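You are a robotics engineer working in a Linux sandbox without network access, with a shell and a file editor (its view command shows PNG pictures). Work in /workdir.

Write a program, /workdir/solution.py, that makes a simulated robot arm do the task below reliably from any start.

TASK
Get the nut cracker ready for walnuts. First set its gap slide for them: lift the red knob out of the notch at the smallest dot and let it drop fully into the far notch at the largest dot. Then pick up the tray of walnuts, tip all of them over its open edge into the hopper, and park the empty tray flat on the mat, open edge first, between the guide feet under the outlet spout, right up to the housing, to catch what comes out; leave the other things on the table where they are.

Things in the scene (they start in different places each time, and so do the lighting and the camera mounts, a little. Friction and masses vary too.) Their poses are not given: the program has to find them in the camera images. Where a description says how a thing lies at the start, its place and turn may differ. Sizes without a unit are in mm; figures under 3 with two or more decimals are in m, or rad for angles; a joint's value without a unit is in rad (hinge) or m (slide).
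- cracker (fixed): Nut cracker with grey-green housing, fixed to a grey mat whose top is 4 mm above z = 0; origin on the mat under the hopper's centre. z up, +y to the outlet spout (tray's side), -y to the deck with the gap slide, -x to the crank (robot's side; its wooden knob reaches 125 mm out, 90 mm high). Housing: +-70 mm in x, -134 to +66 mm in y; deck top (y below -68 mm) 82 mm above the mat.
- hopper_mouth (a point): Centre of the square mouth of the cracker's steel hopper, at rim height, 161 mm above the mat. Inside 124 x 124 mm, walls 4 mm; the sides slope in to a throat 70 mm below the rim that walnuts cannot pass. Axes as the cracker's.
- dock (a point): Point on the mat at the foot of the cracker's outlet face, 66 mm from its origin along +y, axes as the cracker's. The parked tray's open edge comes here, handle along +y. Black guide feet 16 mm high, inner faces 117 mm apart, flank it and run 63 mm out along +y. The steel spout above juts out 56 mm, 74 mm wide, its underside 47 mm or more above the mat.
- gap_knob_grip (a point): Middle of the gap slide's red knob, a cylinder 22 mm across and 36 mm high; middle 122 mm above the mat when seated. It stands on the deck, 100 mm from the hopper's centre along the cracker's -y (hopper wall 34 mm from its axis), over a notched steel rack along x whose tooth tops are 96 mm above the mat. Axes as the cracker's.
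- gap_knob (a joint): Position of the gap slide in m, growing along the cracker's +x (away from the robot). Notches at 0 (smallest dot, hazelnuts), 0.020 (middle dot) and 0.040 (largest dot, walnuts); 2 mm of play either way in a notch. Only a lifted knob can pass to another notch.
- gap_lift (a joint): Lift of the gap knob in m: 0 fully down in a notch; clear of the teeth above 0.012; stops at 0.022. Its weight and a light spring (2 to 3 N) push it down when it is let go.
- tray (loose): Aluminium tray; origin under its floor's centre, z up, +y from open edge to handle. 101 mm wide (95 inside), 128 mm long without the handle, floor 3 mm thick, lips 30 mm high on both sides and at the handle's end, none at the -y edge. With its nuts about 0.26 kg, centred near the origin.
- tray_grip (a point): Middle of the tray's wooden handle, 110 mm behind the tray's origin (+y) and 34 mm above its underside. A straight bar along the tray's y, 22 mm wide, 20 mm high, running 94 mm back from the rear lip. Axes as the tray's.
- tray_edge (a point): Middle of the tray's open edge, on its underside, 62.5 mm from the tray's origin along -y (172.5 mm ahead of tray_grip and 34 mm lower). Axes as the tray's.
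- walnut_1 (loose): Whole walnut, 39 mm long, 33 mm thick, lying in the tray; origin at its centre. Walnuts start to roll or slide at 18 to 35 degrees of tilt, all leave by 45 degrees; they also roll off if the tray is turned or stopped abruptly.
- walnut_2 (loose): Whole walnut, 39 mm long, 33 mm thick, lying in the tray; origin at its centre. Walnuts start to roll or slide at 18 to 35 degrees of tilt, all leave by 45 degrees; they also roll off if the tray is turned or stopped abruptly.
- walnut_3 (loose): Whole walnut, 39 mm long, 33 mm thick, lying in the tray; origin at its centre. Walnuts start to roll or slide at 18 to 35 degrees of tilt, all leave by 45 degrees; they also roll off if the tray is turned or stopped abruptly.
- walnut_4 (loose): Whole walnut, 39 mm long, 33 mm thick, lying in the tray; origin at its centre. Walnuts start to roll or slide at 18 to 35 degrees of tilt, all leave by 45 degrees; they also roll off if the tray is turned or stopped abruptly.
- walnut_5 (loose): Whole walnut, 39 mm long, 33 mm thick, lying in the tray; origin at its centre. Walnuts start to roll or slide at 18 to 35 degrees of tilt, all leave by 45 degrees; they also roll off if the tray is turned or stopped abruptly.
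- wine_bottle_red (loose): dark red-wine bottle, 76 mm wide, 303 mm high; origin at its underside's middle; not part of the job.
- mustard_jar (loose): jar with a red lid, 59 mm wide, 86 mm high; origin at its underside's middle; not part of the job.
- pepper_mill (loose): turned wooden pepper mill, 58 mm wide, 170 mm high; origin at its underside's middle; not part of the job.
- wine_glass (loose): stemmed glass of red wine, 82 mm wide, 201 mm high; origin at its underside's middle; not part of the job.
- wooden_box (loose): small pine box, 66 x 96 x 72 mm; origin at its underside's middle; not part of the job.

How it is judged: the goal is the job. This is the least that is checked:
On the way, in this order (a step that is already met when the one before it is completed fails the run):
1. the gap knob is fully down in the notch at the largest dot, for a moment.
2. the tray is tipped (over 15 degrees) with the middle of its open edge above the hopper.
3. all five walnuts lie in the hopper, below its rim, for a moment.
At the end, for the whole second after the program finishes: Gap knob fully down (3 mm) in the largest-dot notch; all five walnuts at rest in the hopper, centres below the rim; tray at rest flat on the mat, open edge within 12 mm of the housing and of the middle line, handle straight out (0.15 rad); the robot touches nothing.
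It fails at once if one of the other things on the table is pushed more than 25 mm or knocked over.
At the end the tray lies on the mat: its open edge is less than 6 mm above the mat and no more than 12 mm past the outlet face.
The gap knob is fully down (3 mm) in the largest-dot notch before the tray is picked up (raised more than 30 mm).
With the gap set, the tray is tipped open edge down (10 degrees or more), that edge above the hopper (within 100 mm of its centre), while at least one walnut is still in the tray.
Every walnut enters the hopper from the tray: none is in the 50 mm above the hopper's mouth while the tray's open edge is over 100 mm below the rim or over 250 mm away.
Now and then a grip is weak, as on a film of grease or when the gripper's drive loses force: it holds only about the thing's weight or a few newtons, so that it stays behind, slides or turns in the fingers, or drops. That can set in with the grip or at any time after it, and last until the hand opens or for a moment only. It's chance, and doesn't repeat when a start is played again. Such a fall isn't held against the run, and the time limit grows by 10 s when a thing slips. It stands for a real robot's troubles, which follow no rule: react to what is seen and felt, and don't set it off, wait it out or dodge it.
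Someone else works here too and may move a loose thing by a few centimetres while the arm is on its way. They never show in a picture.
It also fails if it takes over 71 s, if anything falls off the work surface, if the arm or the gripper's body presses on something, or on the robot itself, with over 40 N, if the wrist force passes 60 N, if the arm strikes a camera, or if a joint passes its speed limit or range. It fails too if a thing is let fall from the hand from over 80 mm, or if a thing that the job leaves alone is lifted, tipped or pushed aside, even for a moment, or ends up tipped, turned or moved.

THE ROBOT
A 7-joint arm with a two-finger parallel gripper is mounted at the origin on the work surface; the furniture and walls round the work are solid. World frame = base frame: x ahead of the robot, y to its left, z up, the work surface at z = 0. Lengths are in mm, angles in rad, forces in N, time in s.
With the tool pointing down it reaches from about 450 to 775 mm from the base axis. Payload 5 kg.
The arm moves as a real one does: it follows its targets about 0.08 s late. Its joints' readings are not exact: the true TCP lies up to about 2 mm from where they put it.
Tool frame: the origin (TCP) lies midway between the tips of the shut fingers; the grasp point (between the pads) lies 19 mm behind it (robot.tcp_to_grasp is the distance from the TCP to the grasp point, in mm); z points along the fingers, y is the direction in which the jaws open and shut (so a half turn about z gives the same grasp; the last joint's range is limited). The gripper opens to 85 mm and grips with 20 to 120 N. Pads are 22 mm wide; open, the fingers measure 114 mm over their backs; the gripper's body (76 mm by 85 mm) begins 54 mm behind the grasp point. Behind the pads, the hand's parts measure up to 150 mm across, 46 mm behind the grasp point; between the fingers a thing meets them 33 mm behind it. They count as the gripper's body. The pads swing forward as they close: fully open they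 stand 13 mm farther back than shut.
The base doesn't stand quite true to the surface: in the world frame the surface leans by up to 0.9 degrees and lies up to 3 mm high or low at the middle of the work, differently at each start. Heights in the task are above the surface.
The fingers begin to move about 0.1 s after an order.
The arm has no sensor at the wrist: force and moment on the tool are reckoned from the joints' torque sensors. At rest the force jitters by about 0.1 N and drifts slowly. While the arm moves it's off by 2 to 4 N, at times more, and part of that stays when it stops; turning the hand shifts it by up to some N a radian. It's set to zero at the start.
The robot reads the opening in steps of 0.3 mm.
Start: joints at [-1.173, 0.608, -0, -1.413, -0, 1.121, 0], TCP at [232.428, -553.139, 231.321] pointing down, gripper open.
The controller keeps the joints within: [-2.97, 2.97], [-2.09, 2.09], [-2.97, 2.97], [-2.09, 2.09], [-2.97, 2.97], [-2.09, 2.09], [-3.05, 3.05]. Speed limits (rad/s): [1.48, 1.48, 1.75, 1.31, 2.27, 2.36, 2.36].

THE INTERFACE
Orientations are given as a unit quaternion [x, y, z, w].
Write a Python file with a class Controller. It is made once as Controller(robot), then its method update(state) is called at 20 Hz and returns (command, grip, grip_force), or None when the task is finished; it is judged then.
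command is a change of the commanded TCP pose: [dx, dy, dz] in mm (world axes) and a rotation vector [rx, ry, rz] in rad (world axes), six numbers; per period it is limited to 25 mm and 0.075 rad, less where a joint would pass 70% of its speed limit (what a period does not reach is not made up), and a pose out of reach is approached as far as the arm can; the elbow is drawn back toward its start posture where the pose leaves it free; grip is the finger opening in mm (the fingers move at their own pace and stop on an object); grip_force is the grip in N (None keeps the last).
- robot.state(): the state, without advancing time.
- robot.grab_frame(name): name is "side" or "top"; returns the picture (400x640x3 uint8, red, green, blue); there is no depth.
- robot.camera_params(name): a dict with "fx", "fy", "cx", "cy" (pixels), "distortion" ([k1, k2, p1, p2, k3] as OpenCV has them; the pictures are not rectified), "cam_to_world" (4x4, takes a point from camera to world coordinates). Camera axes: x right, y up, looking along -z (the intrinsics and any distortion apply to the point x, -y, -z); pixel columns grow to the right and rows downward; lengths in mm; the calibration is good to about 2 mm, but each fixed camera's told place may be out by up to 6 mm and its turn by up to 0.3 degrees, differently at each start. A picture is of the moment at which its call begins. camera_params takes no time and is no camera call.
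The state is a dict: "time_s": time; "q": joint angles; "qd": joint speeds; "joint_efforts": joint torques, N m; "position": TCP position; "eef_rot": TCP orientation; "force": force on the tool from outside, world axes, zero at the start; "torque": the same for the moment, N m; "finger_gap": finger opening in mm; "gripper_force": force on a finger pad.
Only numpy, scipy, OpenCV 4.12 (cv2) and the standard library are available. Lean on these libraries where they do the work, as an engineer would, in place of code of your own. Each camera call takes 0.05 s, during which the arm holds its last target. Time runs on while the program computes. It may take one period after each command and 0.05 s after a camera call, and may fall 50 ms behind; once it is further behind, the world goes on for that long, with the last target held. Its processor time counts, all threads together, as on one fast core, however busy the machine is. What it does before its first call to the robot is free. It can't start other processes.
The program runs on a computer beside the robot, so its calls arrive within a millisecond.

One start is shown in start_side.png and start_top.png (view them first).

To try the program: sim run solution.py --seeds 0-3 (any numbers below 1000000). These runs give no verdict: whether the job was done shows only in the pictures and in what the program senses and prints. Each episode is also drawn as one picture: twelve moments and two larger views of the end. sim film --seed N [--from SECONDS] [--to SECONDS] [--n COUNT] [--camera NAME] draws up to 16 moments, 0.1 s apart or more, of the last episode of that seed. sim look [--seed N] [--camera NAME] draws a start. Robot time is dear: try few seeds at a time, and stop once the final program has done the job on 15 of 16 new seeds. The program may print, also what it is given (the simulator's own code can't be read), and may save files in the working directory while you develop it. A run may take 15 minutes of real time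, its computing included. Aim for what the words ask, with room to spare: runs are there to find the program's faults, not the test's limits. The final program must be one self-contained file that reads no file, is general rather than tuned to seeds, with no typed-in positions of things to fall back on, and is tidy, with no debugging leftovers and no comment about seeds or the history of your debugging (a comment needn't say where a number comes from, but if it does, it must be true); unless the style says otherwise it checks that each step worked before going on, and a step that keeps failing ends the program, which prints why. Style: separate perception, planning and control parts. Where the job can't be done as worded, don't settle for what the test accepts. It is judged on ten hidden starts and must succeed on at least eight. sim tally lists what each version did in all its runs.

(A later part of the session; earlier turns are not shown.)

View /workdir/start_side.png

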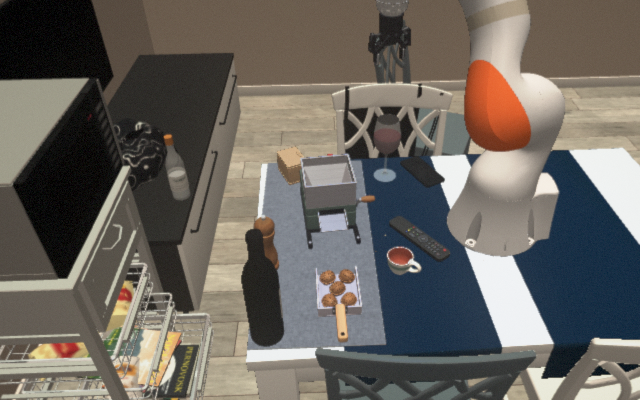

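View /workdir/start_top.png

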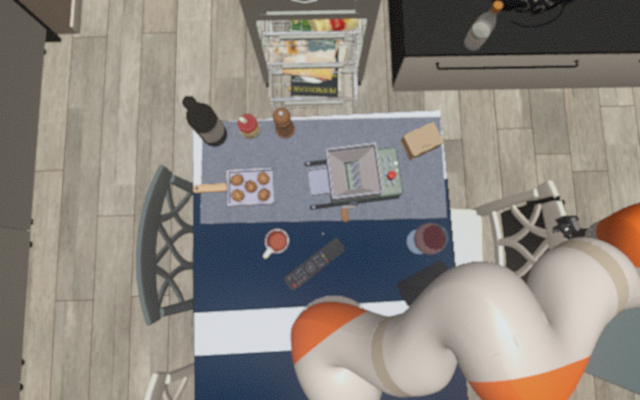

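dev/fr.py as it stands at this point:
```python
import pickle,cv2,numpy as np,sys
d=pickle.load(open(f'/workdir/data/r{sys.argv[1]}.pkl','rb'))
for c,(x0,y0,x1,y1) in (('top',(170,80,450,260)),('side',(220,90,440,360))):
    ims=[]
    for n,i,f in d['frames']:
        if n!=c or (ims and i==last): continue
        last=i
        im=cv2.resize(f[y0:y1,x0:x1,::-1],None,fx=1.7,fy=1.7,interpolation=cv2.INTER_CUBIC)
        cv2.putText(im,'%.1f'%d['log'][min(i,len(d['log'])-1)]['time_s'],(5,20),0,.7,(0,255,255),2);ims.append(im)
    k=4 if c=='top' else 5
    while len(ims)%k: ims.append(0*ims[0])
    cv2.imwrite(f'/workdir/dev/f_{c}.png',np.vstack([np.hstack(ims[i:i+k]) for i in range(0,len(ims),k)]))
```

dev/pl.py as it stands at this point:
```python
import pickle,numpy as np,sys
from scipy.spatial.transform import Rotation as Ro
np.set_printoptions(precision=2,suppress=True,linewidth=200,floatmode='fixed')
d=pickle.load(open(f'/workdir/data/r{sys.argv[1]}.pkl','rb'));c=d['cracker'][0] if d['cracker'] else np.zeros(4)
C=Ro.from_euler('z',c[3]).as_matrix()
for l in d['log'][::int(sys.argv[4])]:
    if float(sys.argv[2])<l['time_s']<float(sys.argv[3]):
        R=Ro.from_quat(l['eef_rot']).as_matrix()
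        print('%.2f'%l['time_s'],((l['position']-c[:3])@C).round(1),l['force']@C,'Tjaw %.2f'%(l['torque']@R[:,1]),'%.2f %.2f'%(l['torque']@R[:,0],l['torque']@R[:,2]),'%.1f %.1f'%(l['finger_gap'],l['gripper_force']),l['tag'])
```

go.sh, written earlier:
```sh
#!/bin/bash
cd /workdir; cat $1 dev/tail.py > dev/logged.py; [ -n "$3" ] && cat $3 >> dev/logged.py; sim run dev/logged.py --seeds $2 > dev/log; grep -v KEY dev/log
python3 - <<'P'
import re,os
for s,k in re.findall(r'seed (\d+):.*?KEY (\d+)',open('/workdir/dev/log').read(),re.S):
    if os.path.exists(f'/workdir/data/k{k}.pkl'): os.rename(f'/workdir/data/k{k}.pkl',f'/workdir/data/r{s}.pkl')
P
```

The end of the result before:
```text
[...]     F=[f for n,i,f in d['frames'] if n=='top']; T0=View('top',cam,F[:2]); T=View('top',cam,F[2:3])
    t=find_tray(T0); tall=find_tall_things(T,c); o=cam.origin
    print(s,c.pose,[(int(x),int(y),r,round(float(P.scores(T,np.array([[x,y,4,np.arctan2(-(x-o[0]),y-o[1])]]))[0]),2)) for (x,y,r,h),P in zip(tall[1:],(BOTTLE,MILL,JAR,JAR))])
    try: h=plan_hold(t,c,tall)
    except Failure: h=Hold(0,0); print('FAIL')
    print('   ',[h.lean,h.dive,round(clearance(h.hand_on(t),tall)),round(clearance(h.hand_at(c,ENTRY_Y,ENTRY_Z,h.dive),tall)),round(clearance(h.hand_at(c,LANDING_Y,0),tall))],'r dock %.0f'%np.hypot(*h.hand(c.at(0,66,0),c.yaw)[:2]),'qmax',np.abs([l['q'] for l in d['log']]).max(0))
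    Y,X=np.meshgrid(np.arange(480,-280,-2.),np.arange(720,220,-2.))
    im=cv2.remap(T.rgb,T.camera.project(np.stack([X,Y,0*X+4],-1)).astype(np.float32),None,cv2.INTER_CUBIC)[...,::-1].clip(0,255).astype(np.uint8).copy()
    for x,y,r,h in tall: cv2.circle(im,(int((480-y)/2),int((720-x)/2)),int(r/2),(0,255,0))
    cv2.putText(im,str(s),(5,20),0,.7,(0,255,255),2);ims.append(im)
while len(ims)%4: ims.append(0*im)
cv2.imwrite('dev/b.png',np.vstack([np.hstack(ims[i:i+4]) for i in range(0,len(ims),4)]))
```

```bash
cd /workdir && cat dev/tail.py; dev/go.sh solution.py 401; python3 dev/fr.py 401; python3 dev/pl.py 401 42 68 2
```

View /workdir/dev/f_top.png

```text

import pickle, zlib
_Base = Controller
class _Robot:
    def __init__(s, r): s.r=r; s.frames=[]; s.tcp_to_grasp=r.tcp_to_grasp
    def state(s): return s.r.state()
    def camera_params(s,n): return s.r.camera_params(n)
    def grab_frame(s,n):
        f=s.r.grab_frame(n); s.frames.append((n,len(s.log),f)); return f
class Controller(_Base):
    def __init__(s, robot):
        s._r=_Robot(robot); s._r.log=[]; super().__init__(s._r)
        s._key=int(robot.camera_params('top')['cam_to_world'][0,3]*1e4); print('KEY',s._key)
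    def update(s, st):
        try: out=super().update(st)
        except Exception:
            import traceback; print(traceback.format_exc()); out=None
        g=s.steps; names=[]
        while g is not None and getattr(g,'gi_frame',None): names.append(g.gi_code.co_name); g=g.gi_yieldfrom
        s._r.log.append(dict(st,cp=s.arm.pose.copy(),tag=getattr(s,'tag','') or '/'.join(names[1:])))
        if out is None or getattr(s,'_d',0)!=len(s._r.frames) or np.linalg.norm(st['force'])>28:
            s._d=len(s._r.frames)
            pickle.dump(dict(log=s._r.log,frames=s._r.frames,cams={n:(c.K,c.distortion,c.R,c.origin) for n,c in s.eyes.cameras.items()},params={n:s._r.camera_params(n) for n in ('top','side')},
              cracker=(s.cracker.pose,s.cracker.lean) if getattr(s,'cracker',None) else None),open('/workdir/data/k%d.pkl'%s._key,'wb'))
        return out
_parked=is_parked
def is_parked(t,c):
    print('parked',(relative(c.pose,place(t,TRAY_EDGE))-[0,66,0]).round(1)[:2],round(t[3]-c.yaw,3)); return _parked(t,c)
_wih=walnuts_in_hopper
def walnuts_in_hopper(t,c):
    v=_wih(t,c); print('hopper %.2f'%v); return v
_ms=measure_swivel
def measure_swivel(*a):
    v=_ms(*a); print('sw',v if v is None else round(v,2),end=' '); return v
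_ps=pitched_scores
def pitched_scores(*a):
    v=_ps(*a)
    if len(v)<20: print('m%.2f'%v.max(),end=' ')
    return v
_kx=knob_x
def knob_x(*a):
    v=_kx(*a); print('knob',v if v is None else round(v,1)); return v
_lbf=_Base.lower_between_feet
def _l(s):
    try: yield from _lbf(s)
    finally: print('down',s.edge().round(1),'lean',s.hold.lean,s.hold.dive)
_Base.lower_between_feet=_l
_ft=find_tray
def find_tray(v,near=None):
    t=_ft(v,near)
    if near is not None and (t is None or np.linalg.norm(t[:2]-near[:2])>12): print('SHIFT',None if t is None else (t-near).round(2))
    return t
seed 401: ran (50.24 s, 0.69 s of it while the program computed)
  peaks (forces smoothed over 0.04 s; joint_speed as a share of its limit): {'wrist_N': 19.92, 'joint_speed': 0.52}
  printed:
    m0.98 m0.94 sw 0.08 hopper 3.77
    sw 0.12 With the tray: the tray slipped in the fingers.
    sw 0.12 hopper 3.77
    hopper 3.77
    No walnut is seen outside the hopper; one is taken to lie under the others.
    m1.00 m0.83 down [ 0.1 80.8 -0.8] lean 0 0
    parked [1.1 0.1] 0.005
    knob 19.0
    Done: the gap is set, the walnuts are in the hopper and the tray is parked.
seed 401 drawn, picture: /workdir/pics/film_91_401.png
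1 run
42.05 [  0.30 296.50 188.80] [ 2.40 -7.68 -0.19] Tjaw -0.08 -0.05 -0.07 20.2 117.2 park/move/follow/send
42.15 [  0.30 296.50 161.80] [ 1.77 -7.52 -2.86] Tjaw 0.04 -0.03 -0.03 20.2 117.2 park/move/follow/send
42.25 [  0.30 296.40 132.80] [ 0.91 -6.40 -2.99] Tjaw 0.05 -0.02 -0.00 20.2 117.2 park/move/follow/send
42.35 [  0.20 296.40 104.20] [ 2.31 -6.88 -3.54] Tjaw 0.04 -0.04 -0.08 20.2 117.2 park/move/follow/send
42.45 [  0.10 296.40  78.50] [ 2.96 -7.45 -2.84] Tjaw -0.04 -0.06 -0.11 20.2 117.2 park/move/follow/send
42.55 [ -0.00 296.20  58.00] [ 1.88 -6.77 -4.85] Tjaw 0.04 -0.03 -0.06 20.2 117.2 park/move/follow/send
42.65 [ -0.20 296.20  45.20] [ 0.41 -7.15 -5.99] Tjaw 0.07 -0.00 0.02 20.2 117.2 park/_l/lower_between_feet/move/follow/send
42.75 [ -0.10 295.50  41.20] [-0.33 -5.19 -4.14] Tjaw 0.15 0.02 0.06 20.2 117.2 park/_l/lower_between_feet/move/follow/send
42.85 [ -0.00 291.00  40.90] [ 0.44 -5.22 -2.92] Tjaw 0.12 -0.01 0.02 20.2 117.2 park/_l/lower_between_feet/move/follow/send
42.95 [  0.00 281.80  40.90] [ 1.60 -6.54 -0.68] Tjaw -0.05 -0.05 -0.03 20.2 117.2 park/_l/lower_between_feet/move/follow/send
43.05 [  0.10 270.00  40.90] [ 1.42 -6.47 -2.79] Tjaw 0.04 -0.03 -0.03 20.2 117.2 park/_l/lower_between_feet/move/follow/send
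43.15 [  0.10 257.70  40.90] [ 1.30 -8.53 -1.60] Tjaw -0.08 -0.02 -0.01 20.2 117.2 park/_l/lower_between_feet/move/follow/send
43.25 [  0.10 246.90  40.90] [ 1.97 -8.65 -1.94] Tjaw -0.10 -0.05 -0.05 20.2 117.2 park/_l/lower_between_feet/move/follow/send
43.35 [  0.10 239.70  41.00] [ 0.80 -9.43 -2.23] Tjaw -0.12 -0.02 0.01 20.2 117.2 park/_l/lower_between_feet/settle/wait/send
43.45 [  0.10 237.40  41.00] [ 1.97 -8.67 -2.40] Tjaw -0.05 -0.03 -0.04 20.2 117.2 park/_l/lower_between_feet/settle/wait/send
43.55 [  0.10 237.30  41.00] [ 2.15 -8.14 -2.37] Tjaw -0.01 -0.05 -0.06 20.2 117.2 park/_l/lower_between_feet/touch/wait/send
43.65 [  0.10 237.30  41.00] [ 2.23 -8.20 -2.38] Tjaw -0.02 -0.05 -0.06 20.2 117.2 park/_l/lower_between_feet/touch/wait/send
43.75 [  0.10 237.30  40.90] [ 2.06 -8.27 -2.02] Tjaw -0.01 -0.04 -0.05 20.2 117.2 park/_l/lower_between_feet/touch/send
43.85 [  0.10 237.30  39.80] [ 1.63 -8.41 -2.12] Tjaw -0.03 -0.03 -0.03 20.2 117.2 park/_l/lower_between_feet/touch/send
43.95 [  0.10 237.30  38.40] [ 1.95 -8.78 -2.80] Tjaw -0.01 -0.04 -0.05 20.2 117.2 park/_l/lower_between_feet/touch/send
44.05 [  0.10 237.30  36.90] [ 1.63 -8.94 -1.56] Tjaw -0.09 -0.03 -0.02 20.2 117.2 park/_l/lower_between_feet/touch/send
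44.15 [  0.00 237.30  35.40] [ 1.33 -8.24 -1.44] Tjaw -0.08 -0.02 -0.01 20.2 117.2 park/_l/lower_between_feet/touch/send
44.25 [  0.10 237.30  33.90] [ 1.79 -8.36 -1.58] Tjaw -0.07 -0.05 -0.05 20.2 117.2 park/_l/lower_between_feet/touch/send
44.35 [  0.10 237.30  32.40] [ 1.81 -8.41 -2.11] Tjaw -0.05 -0.03 -0.03 20.2 117.2 park/_l/lower_between_feet/touch/send
44.45 [  0.00 237.30  30.90] [ 1.16 -8.44 -2.78] Tjaw -0.01 -0.03 -0.00 20.2 117.2 park/_l/lower_between_feet/touch/send
44.55 [  0.10 237.30  29.40] [ 1.44 -8.09 -2.40] Tjaw -0.02 -0.03 -0.02 20.2 117.2 park/_l/lower_between_feet/touch/send
44.65 [  0.00 237.30  27.90] [ 1.18 -7.84 -2.38] Tjaw -0.01 -0.02 0.01 20.2 117.2 park/_l/lower_between_feet/touch/send
44.75 [  0.10 237.30  26.40] [ 1.49 -8.37 -3.06] Tjaw 0.01 -0.02 -0.02 20.2 117.2 park/_l/lower_between_feet/touch/send
44.85 [  0.10 237.30  25.00] [ 1.46 -7.86 -2.94] Tjaw 0.01 -0.04 -0.02 20.2 117.2 park/_l/lower_between_feet/touch/send
44.95 [  0.10 237.30  23.50] [ 1.22 -7.04 -3.21] Tjaw 0.04 -0.02 -0.01 20.2 117.2 park/_l/lower_between_feet/touch/send
45.05 [  0.10 237.30  22.00] [ 0.50 -7.34 -2.81] Tjaw 0.03 -0.01 0.02 20.2 117.2 park/_l/lower_between_feet/touch/send
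45.15 [  0.10 237.30  20.50] [ 1.26 -7.45 -2.37] Tjaw 0.00 -0.02 -0.01 20.2 117.2 park/_l/lower_between_feet/touch/send
45.25 [  0.10 237.30  19.00] [ 1.58 -7.10 -3.27] Tjaw 0.05 -0.03 -0.04 20.2 117.2 park/_l/lower_between_feet/touch/send
45.35 [  0.00 237.30  17.50] [ 1.34 -7.31 -3.25] Tjaw 0.05 -0.02 -0.02 20.2 117.2 park/_l/lower_between_feet/touch/send
45.45 [  0.10 237.30  16.00] [ 1.92 -7.44 -2.77] Tjaw 0.05 -0.02 -0.04 20.2 117.2 park/_l/lower_between_feet/touch/send
45.55 [  0.10 237.50  15.00] [-0.53 -6.65 16.51] Tjaw -0.39 0.70 0.02 20.2 120.2 park/_l/lower_between_feet/touch/wait/send
45.65 [  0.10 237.30  16.00] [ 1.60 -7.94 -2.92] Tjaw 0.01 -0.01 -0.04 20.2 117.2 park/move/follow/send
45.75 [  0.00 237.30  17.10] [ 1.34 -8.31 -4.25] Tjaw 0.06 -0.01 -0.02 20.2 117.1 park/touch/wait/send
45.85 [  0.10 237.30  18.90] [ 2.05 -7.47 -3.94] Tjaw 0.11 -0.02 -0.06 20.2 117.1 park/touch/wait/send
45.95 [  0.10 237.30  19.10] [ 1.92 -6.64 -4.33] Tjaw 0.15 -0.03 -0.06 20.2 117.1 park/touch/send
46.05 [  0.10 236.00  19.10] [ 1.72 -6.99 -4.90] Tjaw 0.14 -0.02 -0.05 20.2 117.1 park/touch/send
46.15 [  0.00 234.20  19.10] [ 1.50 -7.06 -3.98] Tjaw 0.08 -0.02 -0.03 20.2 117.1 park/touch/send
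46.25 [  0.10 232.40  19.10] [ 2.05 -6.65 -4.03] Tjaw 0.11 -0.03 -0.06 20.2 117.1 park/touch/send
46.35 [  0.10 230.60  19.10] [ 2.23 -6.57 -3.74] Tjaw 0.09 -0.04 -0.07 20.2 117.1 park/touch/send
46.45 [  0.00 228.80  19.10] [ 1.94 -6.65 -3.39] Tjaw 0.07 -0.04 -0.07 20.2 117.1 park/touch/send
46.55 [  0.10 227.00  19.10] [ 1.23 -6.90 -3.38] Tjaw 0.06 -0.02 -0.02 20.2 117.1 park/touch/send
46.65 [  0.10 225.20  19.10] [ 1.03 -6.31 -3.43] Tjaw 0.07 -0.02 -0.00 20.2 117.1 park/touch/send
46.75 [  0.10 223.50  19.10] [ 0.68 -6.28 -2.72] Tjaw 0.03 -0.01 0.02 20.2 117.1 park/touch/send
46.85 [  0.10 221.70  19.10] [ 1.04 -6.17 -3.27] Tjaw 0.07 -0.01 -0.01 20.2 117.1 park/touch/send
46.95 [  0.10 220.00  19.20] [ 1.75  2.47 -1.56] Tjaw 1.91 -0.11 0.20 20.2 117.2 park/touch/send
47.05 [  0.10 220.30  19.20] [ 1.33 -6.12 -3.29] Tjaw 0.08 -0.03 -0.03 20.2 117.2 park/touch/wait/send
47.15 [  0.10 220.80  19.10] [ 1.98 -6.40 -2.58] Tjaw 0.05 -0.04 -0.06 20.2 117.1 park/move/follow/send
47.25 [  0.10 221.60  17.60] [ 2.17 -7.25 -2.88] Tjaw 0.03 -0.04 -0.06 20.2 117.1 park/fingers/wait/send
47.35 [  0.00 222.20  16.30] [ 2.55 -7.56 -2.59] Tjaw 0.00 -0.05 -0.10 20.2 117.1 park/fingers/wait/send
47.45 [  0.10 222.30  16.20] [ 2.77 -8.05  0.02] Tjaw -0.16 -0.06 -0.10 33.5 0.0 park/fingers/wait/send
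47.55 [  0.10 222.30  16.20] [ 2.55 -7.72  0.01] Tjaw -0.16 -0.06 -0.09 36.1 0.0 inspect/move/follow/send
47.65 [  0.00 222.30  17.40] [ 2.19 -7.35 -1.81] Tjaw -0.15 -0.04 -0.07 36.1 0.0 inspect/move/follow/send
47.75 [ -0.10 222.20  25.80] [ 2.18 -7.50 -1.97] Tjaw -0.15 -0.04 -0.07 36.1 0.0 inspect/move/follow/send
47.85 [ -0.10 222.30  43.20] [ 0.54 -7.66 -1.39] Tjaw -0.17 -0.01 0.03 36.1 0.0 inspect/move/follow/send
47.95 [  0.10 222.30  67.90] [ 1.71 -8.38 -3.00] Tjaw -0.07 -0.02 -0.03 36.1 0.0 inspect/move/follow/send
48.05 [  0.20 222.40  97.50] [ 0.13 -8.14 -2.74] Tjaw -0.05 0.01 0.06 36.1 0.0 inspect/move/follow/send
48.15 [  0.30 222.40 130.00] [ 1.43 -6.57 -1.68] Tjaw -0.05 -0.02 -0.03 36.1 0.0 inspect/move/follow/send
48.25 [  0.40 222.40 163.00] [ 0.72 -7.22 -1.43] Tjaw -0.05 -0.00 0.01 36.1 0.0 inspect/move/follow/send
48.35 [  0.40 222.50 194.40] [ 1.41 -7.90  0.02] Tjaw -0.13 -0.02 -0.02 36.1 0.0 inspect/move/follow/send
48.45 [  0.40 222.40 221.90] [ 1.64 -9.26  0.16] Tjaw -0.11 -0.03 -0.03 36.1 0.0 inspect/move/follow/send
48.55 [  0.40 222.40 243.40] [ 3.19 -7.33  1.98] Tjaw -0.17 -0.07 -0.13 36.1 0.0 inspect/move/follow/send
48.65 [  0.30 222.40 256.60] [ 1.68 -6.70  1.48] Tjaw -0.09 -0.02 -0.04 36.1 0.0 inspect/wait/send
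48.75 [  0.30 222.40 260.70] [ 2.32 -7.29 -0.59] Tjaw -0.08 -0.04 -0.07 36.1 0.0
```

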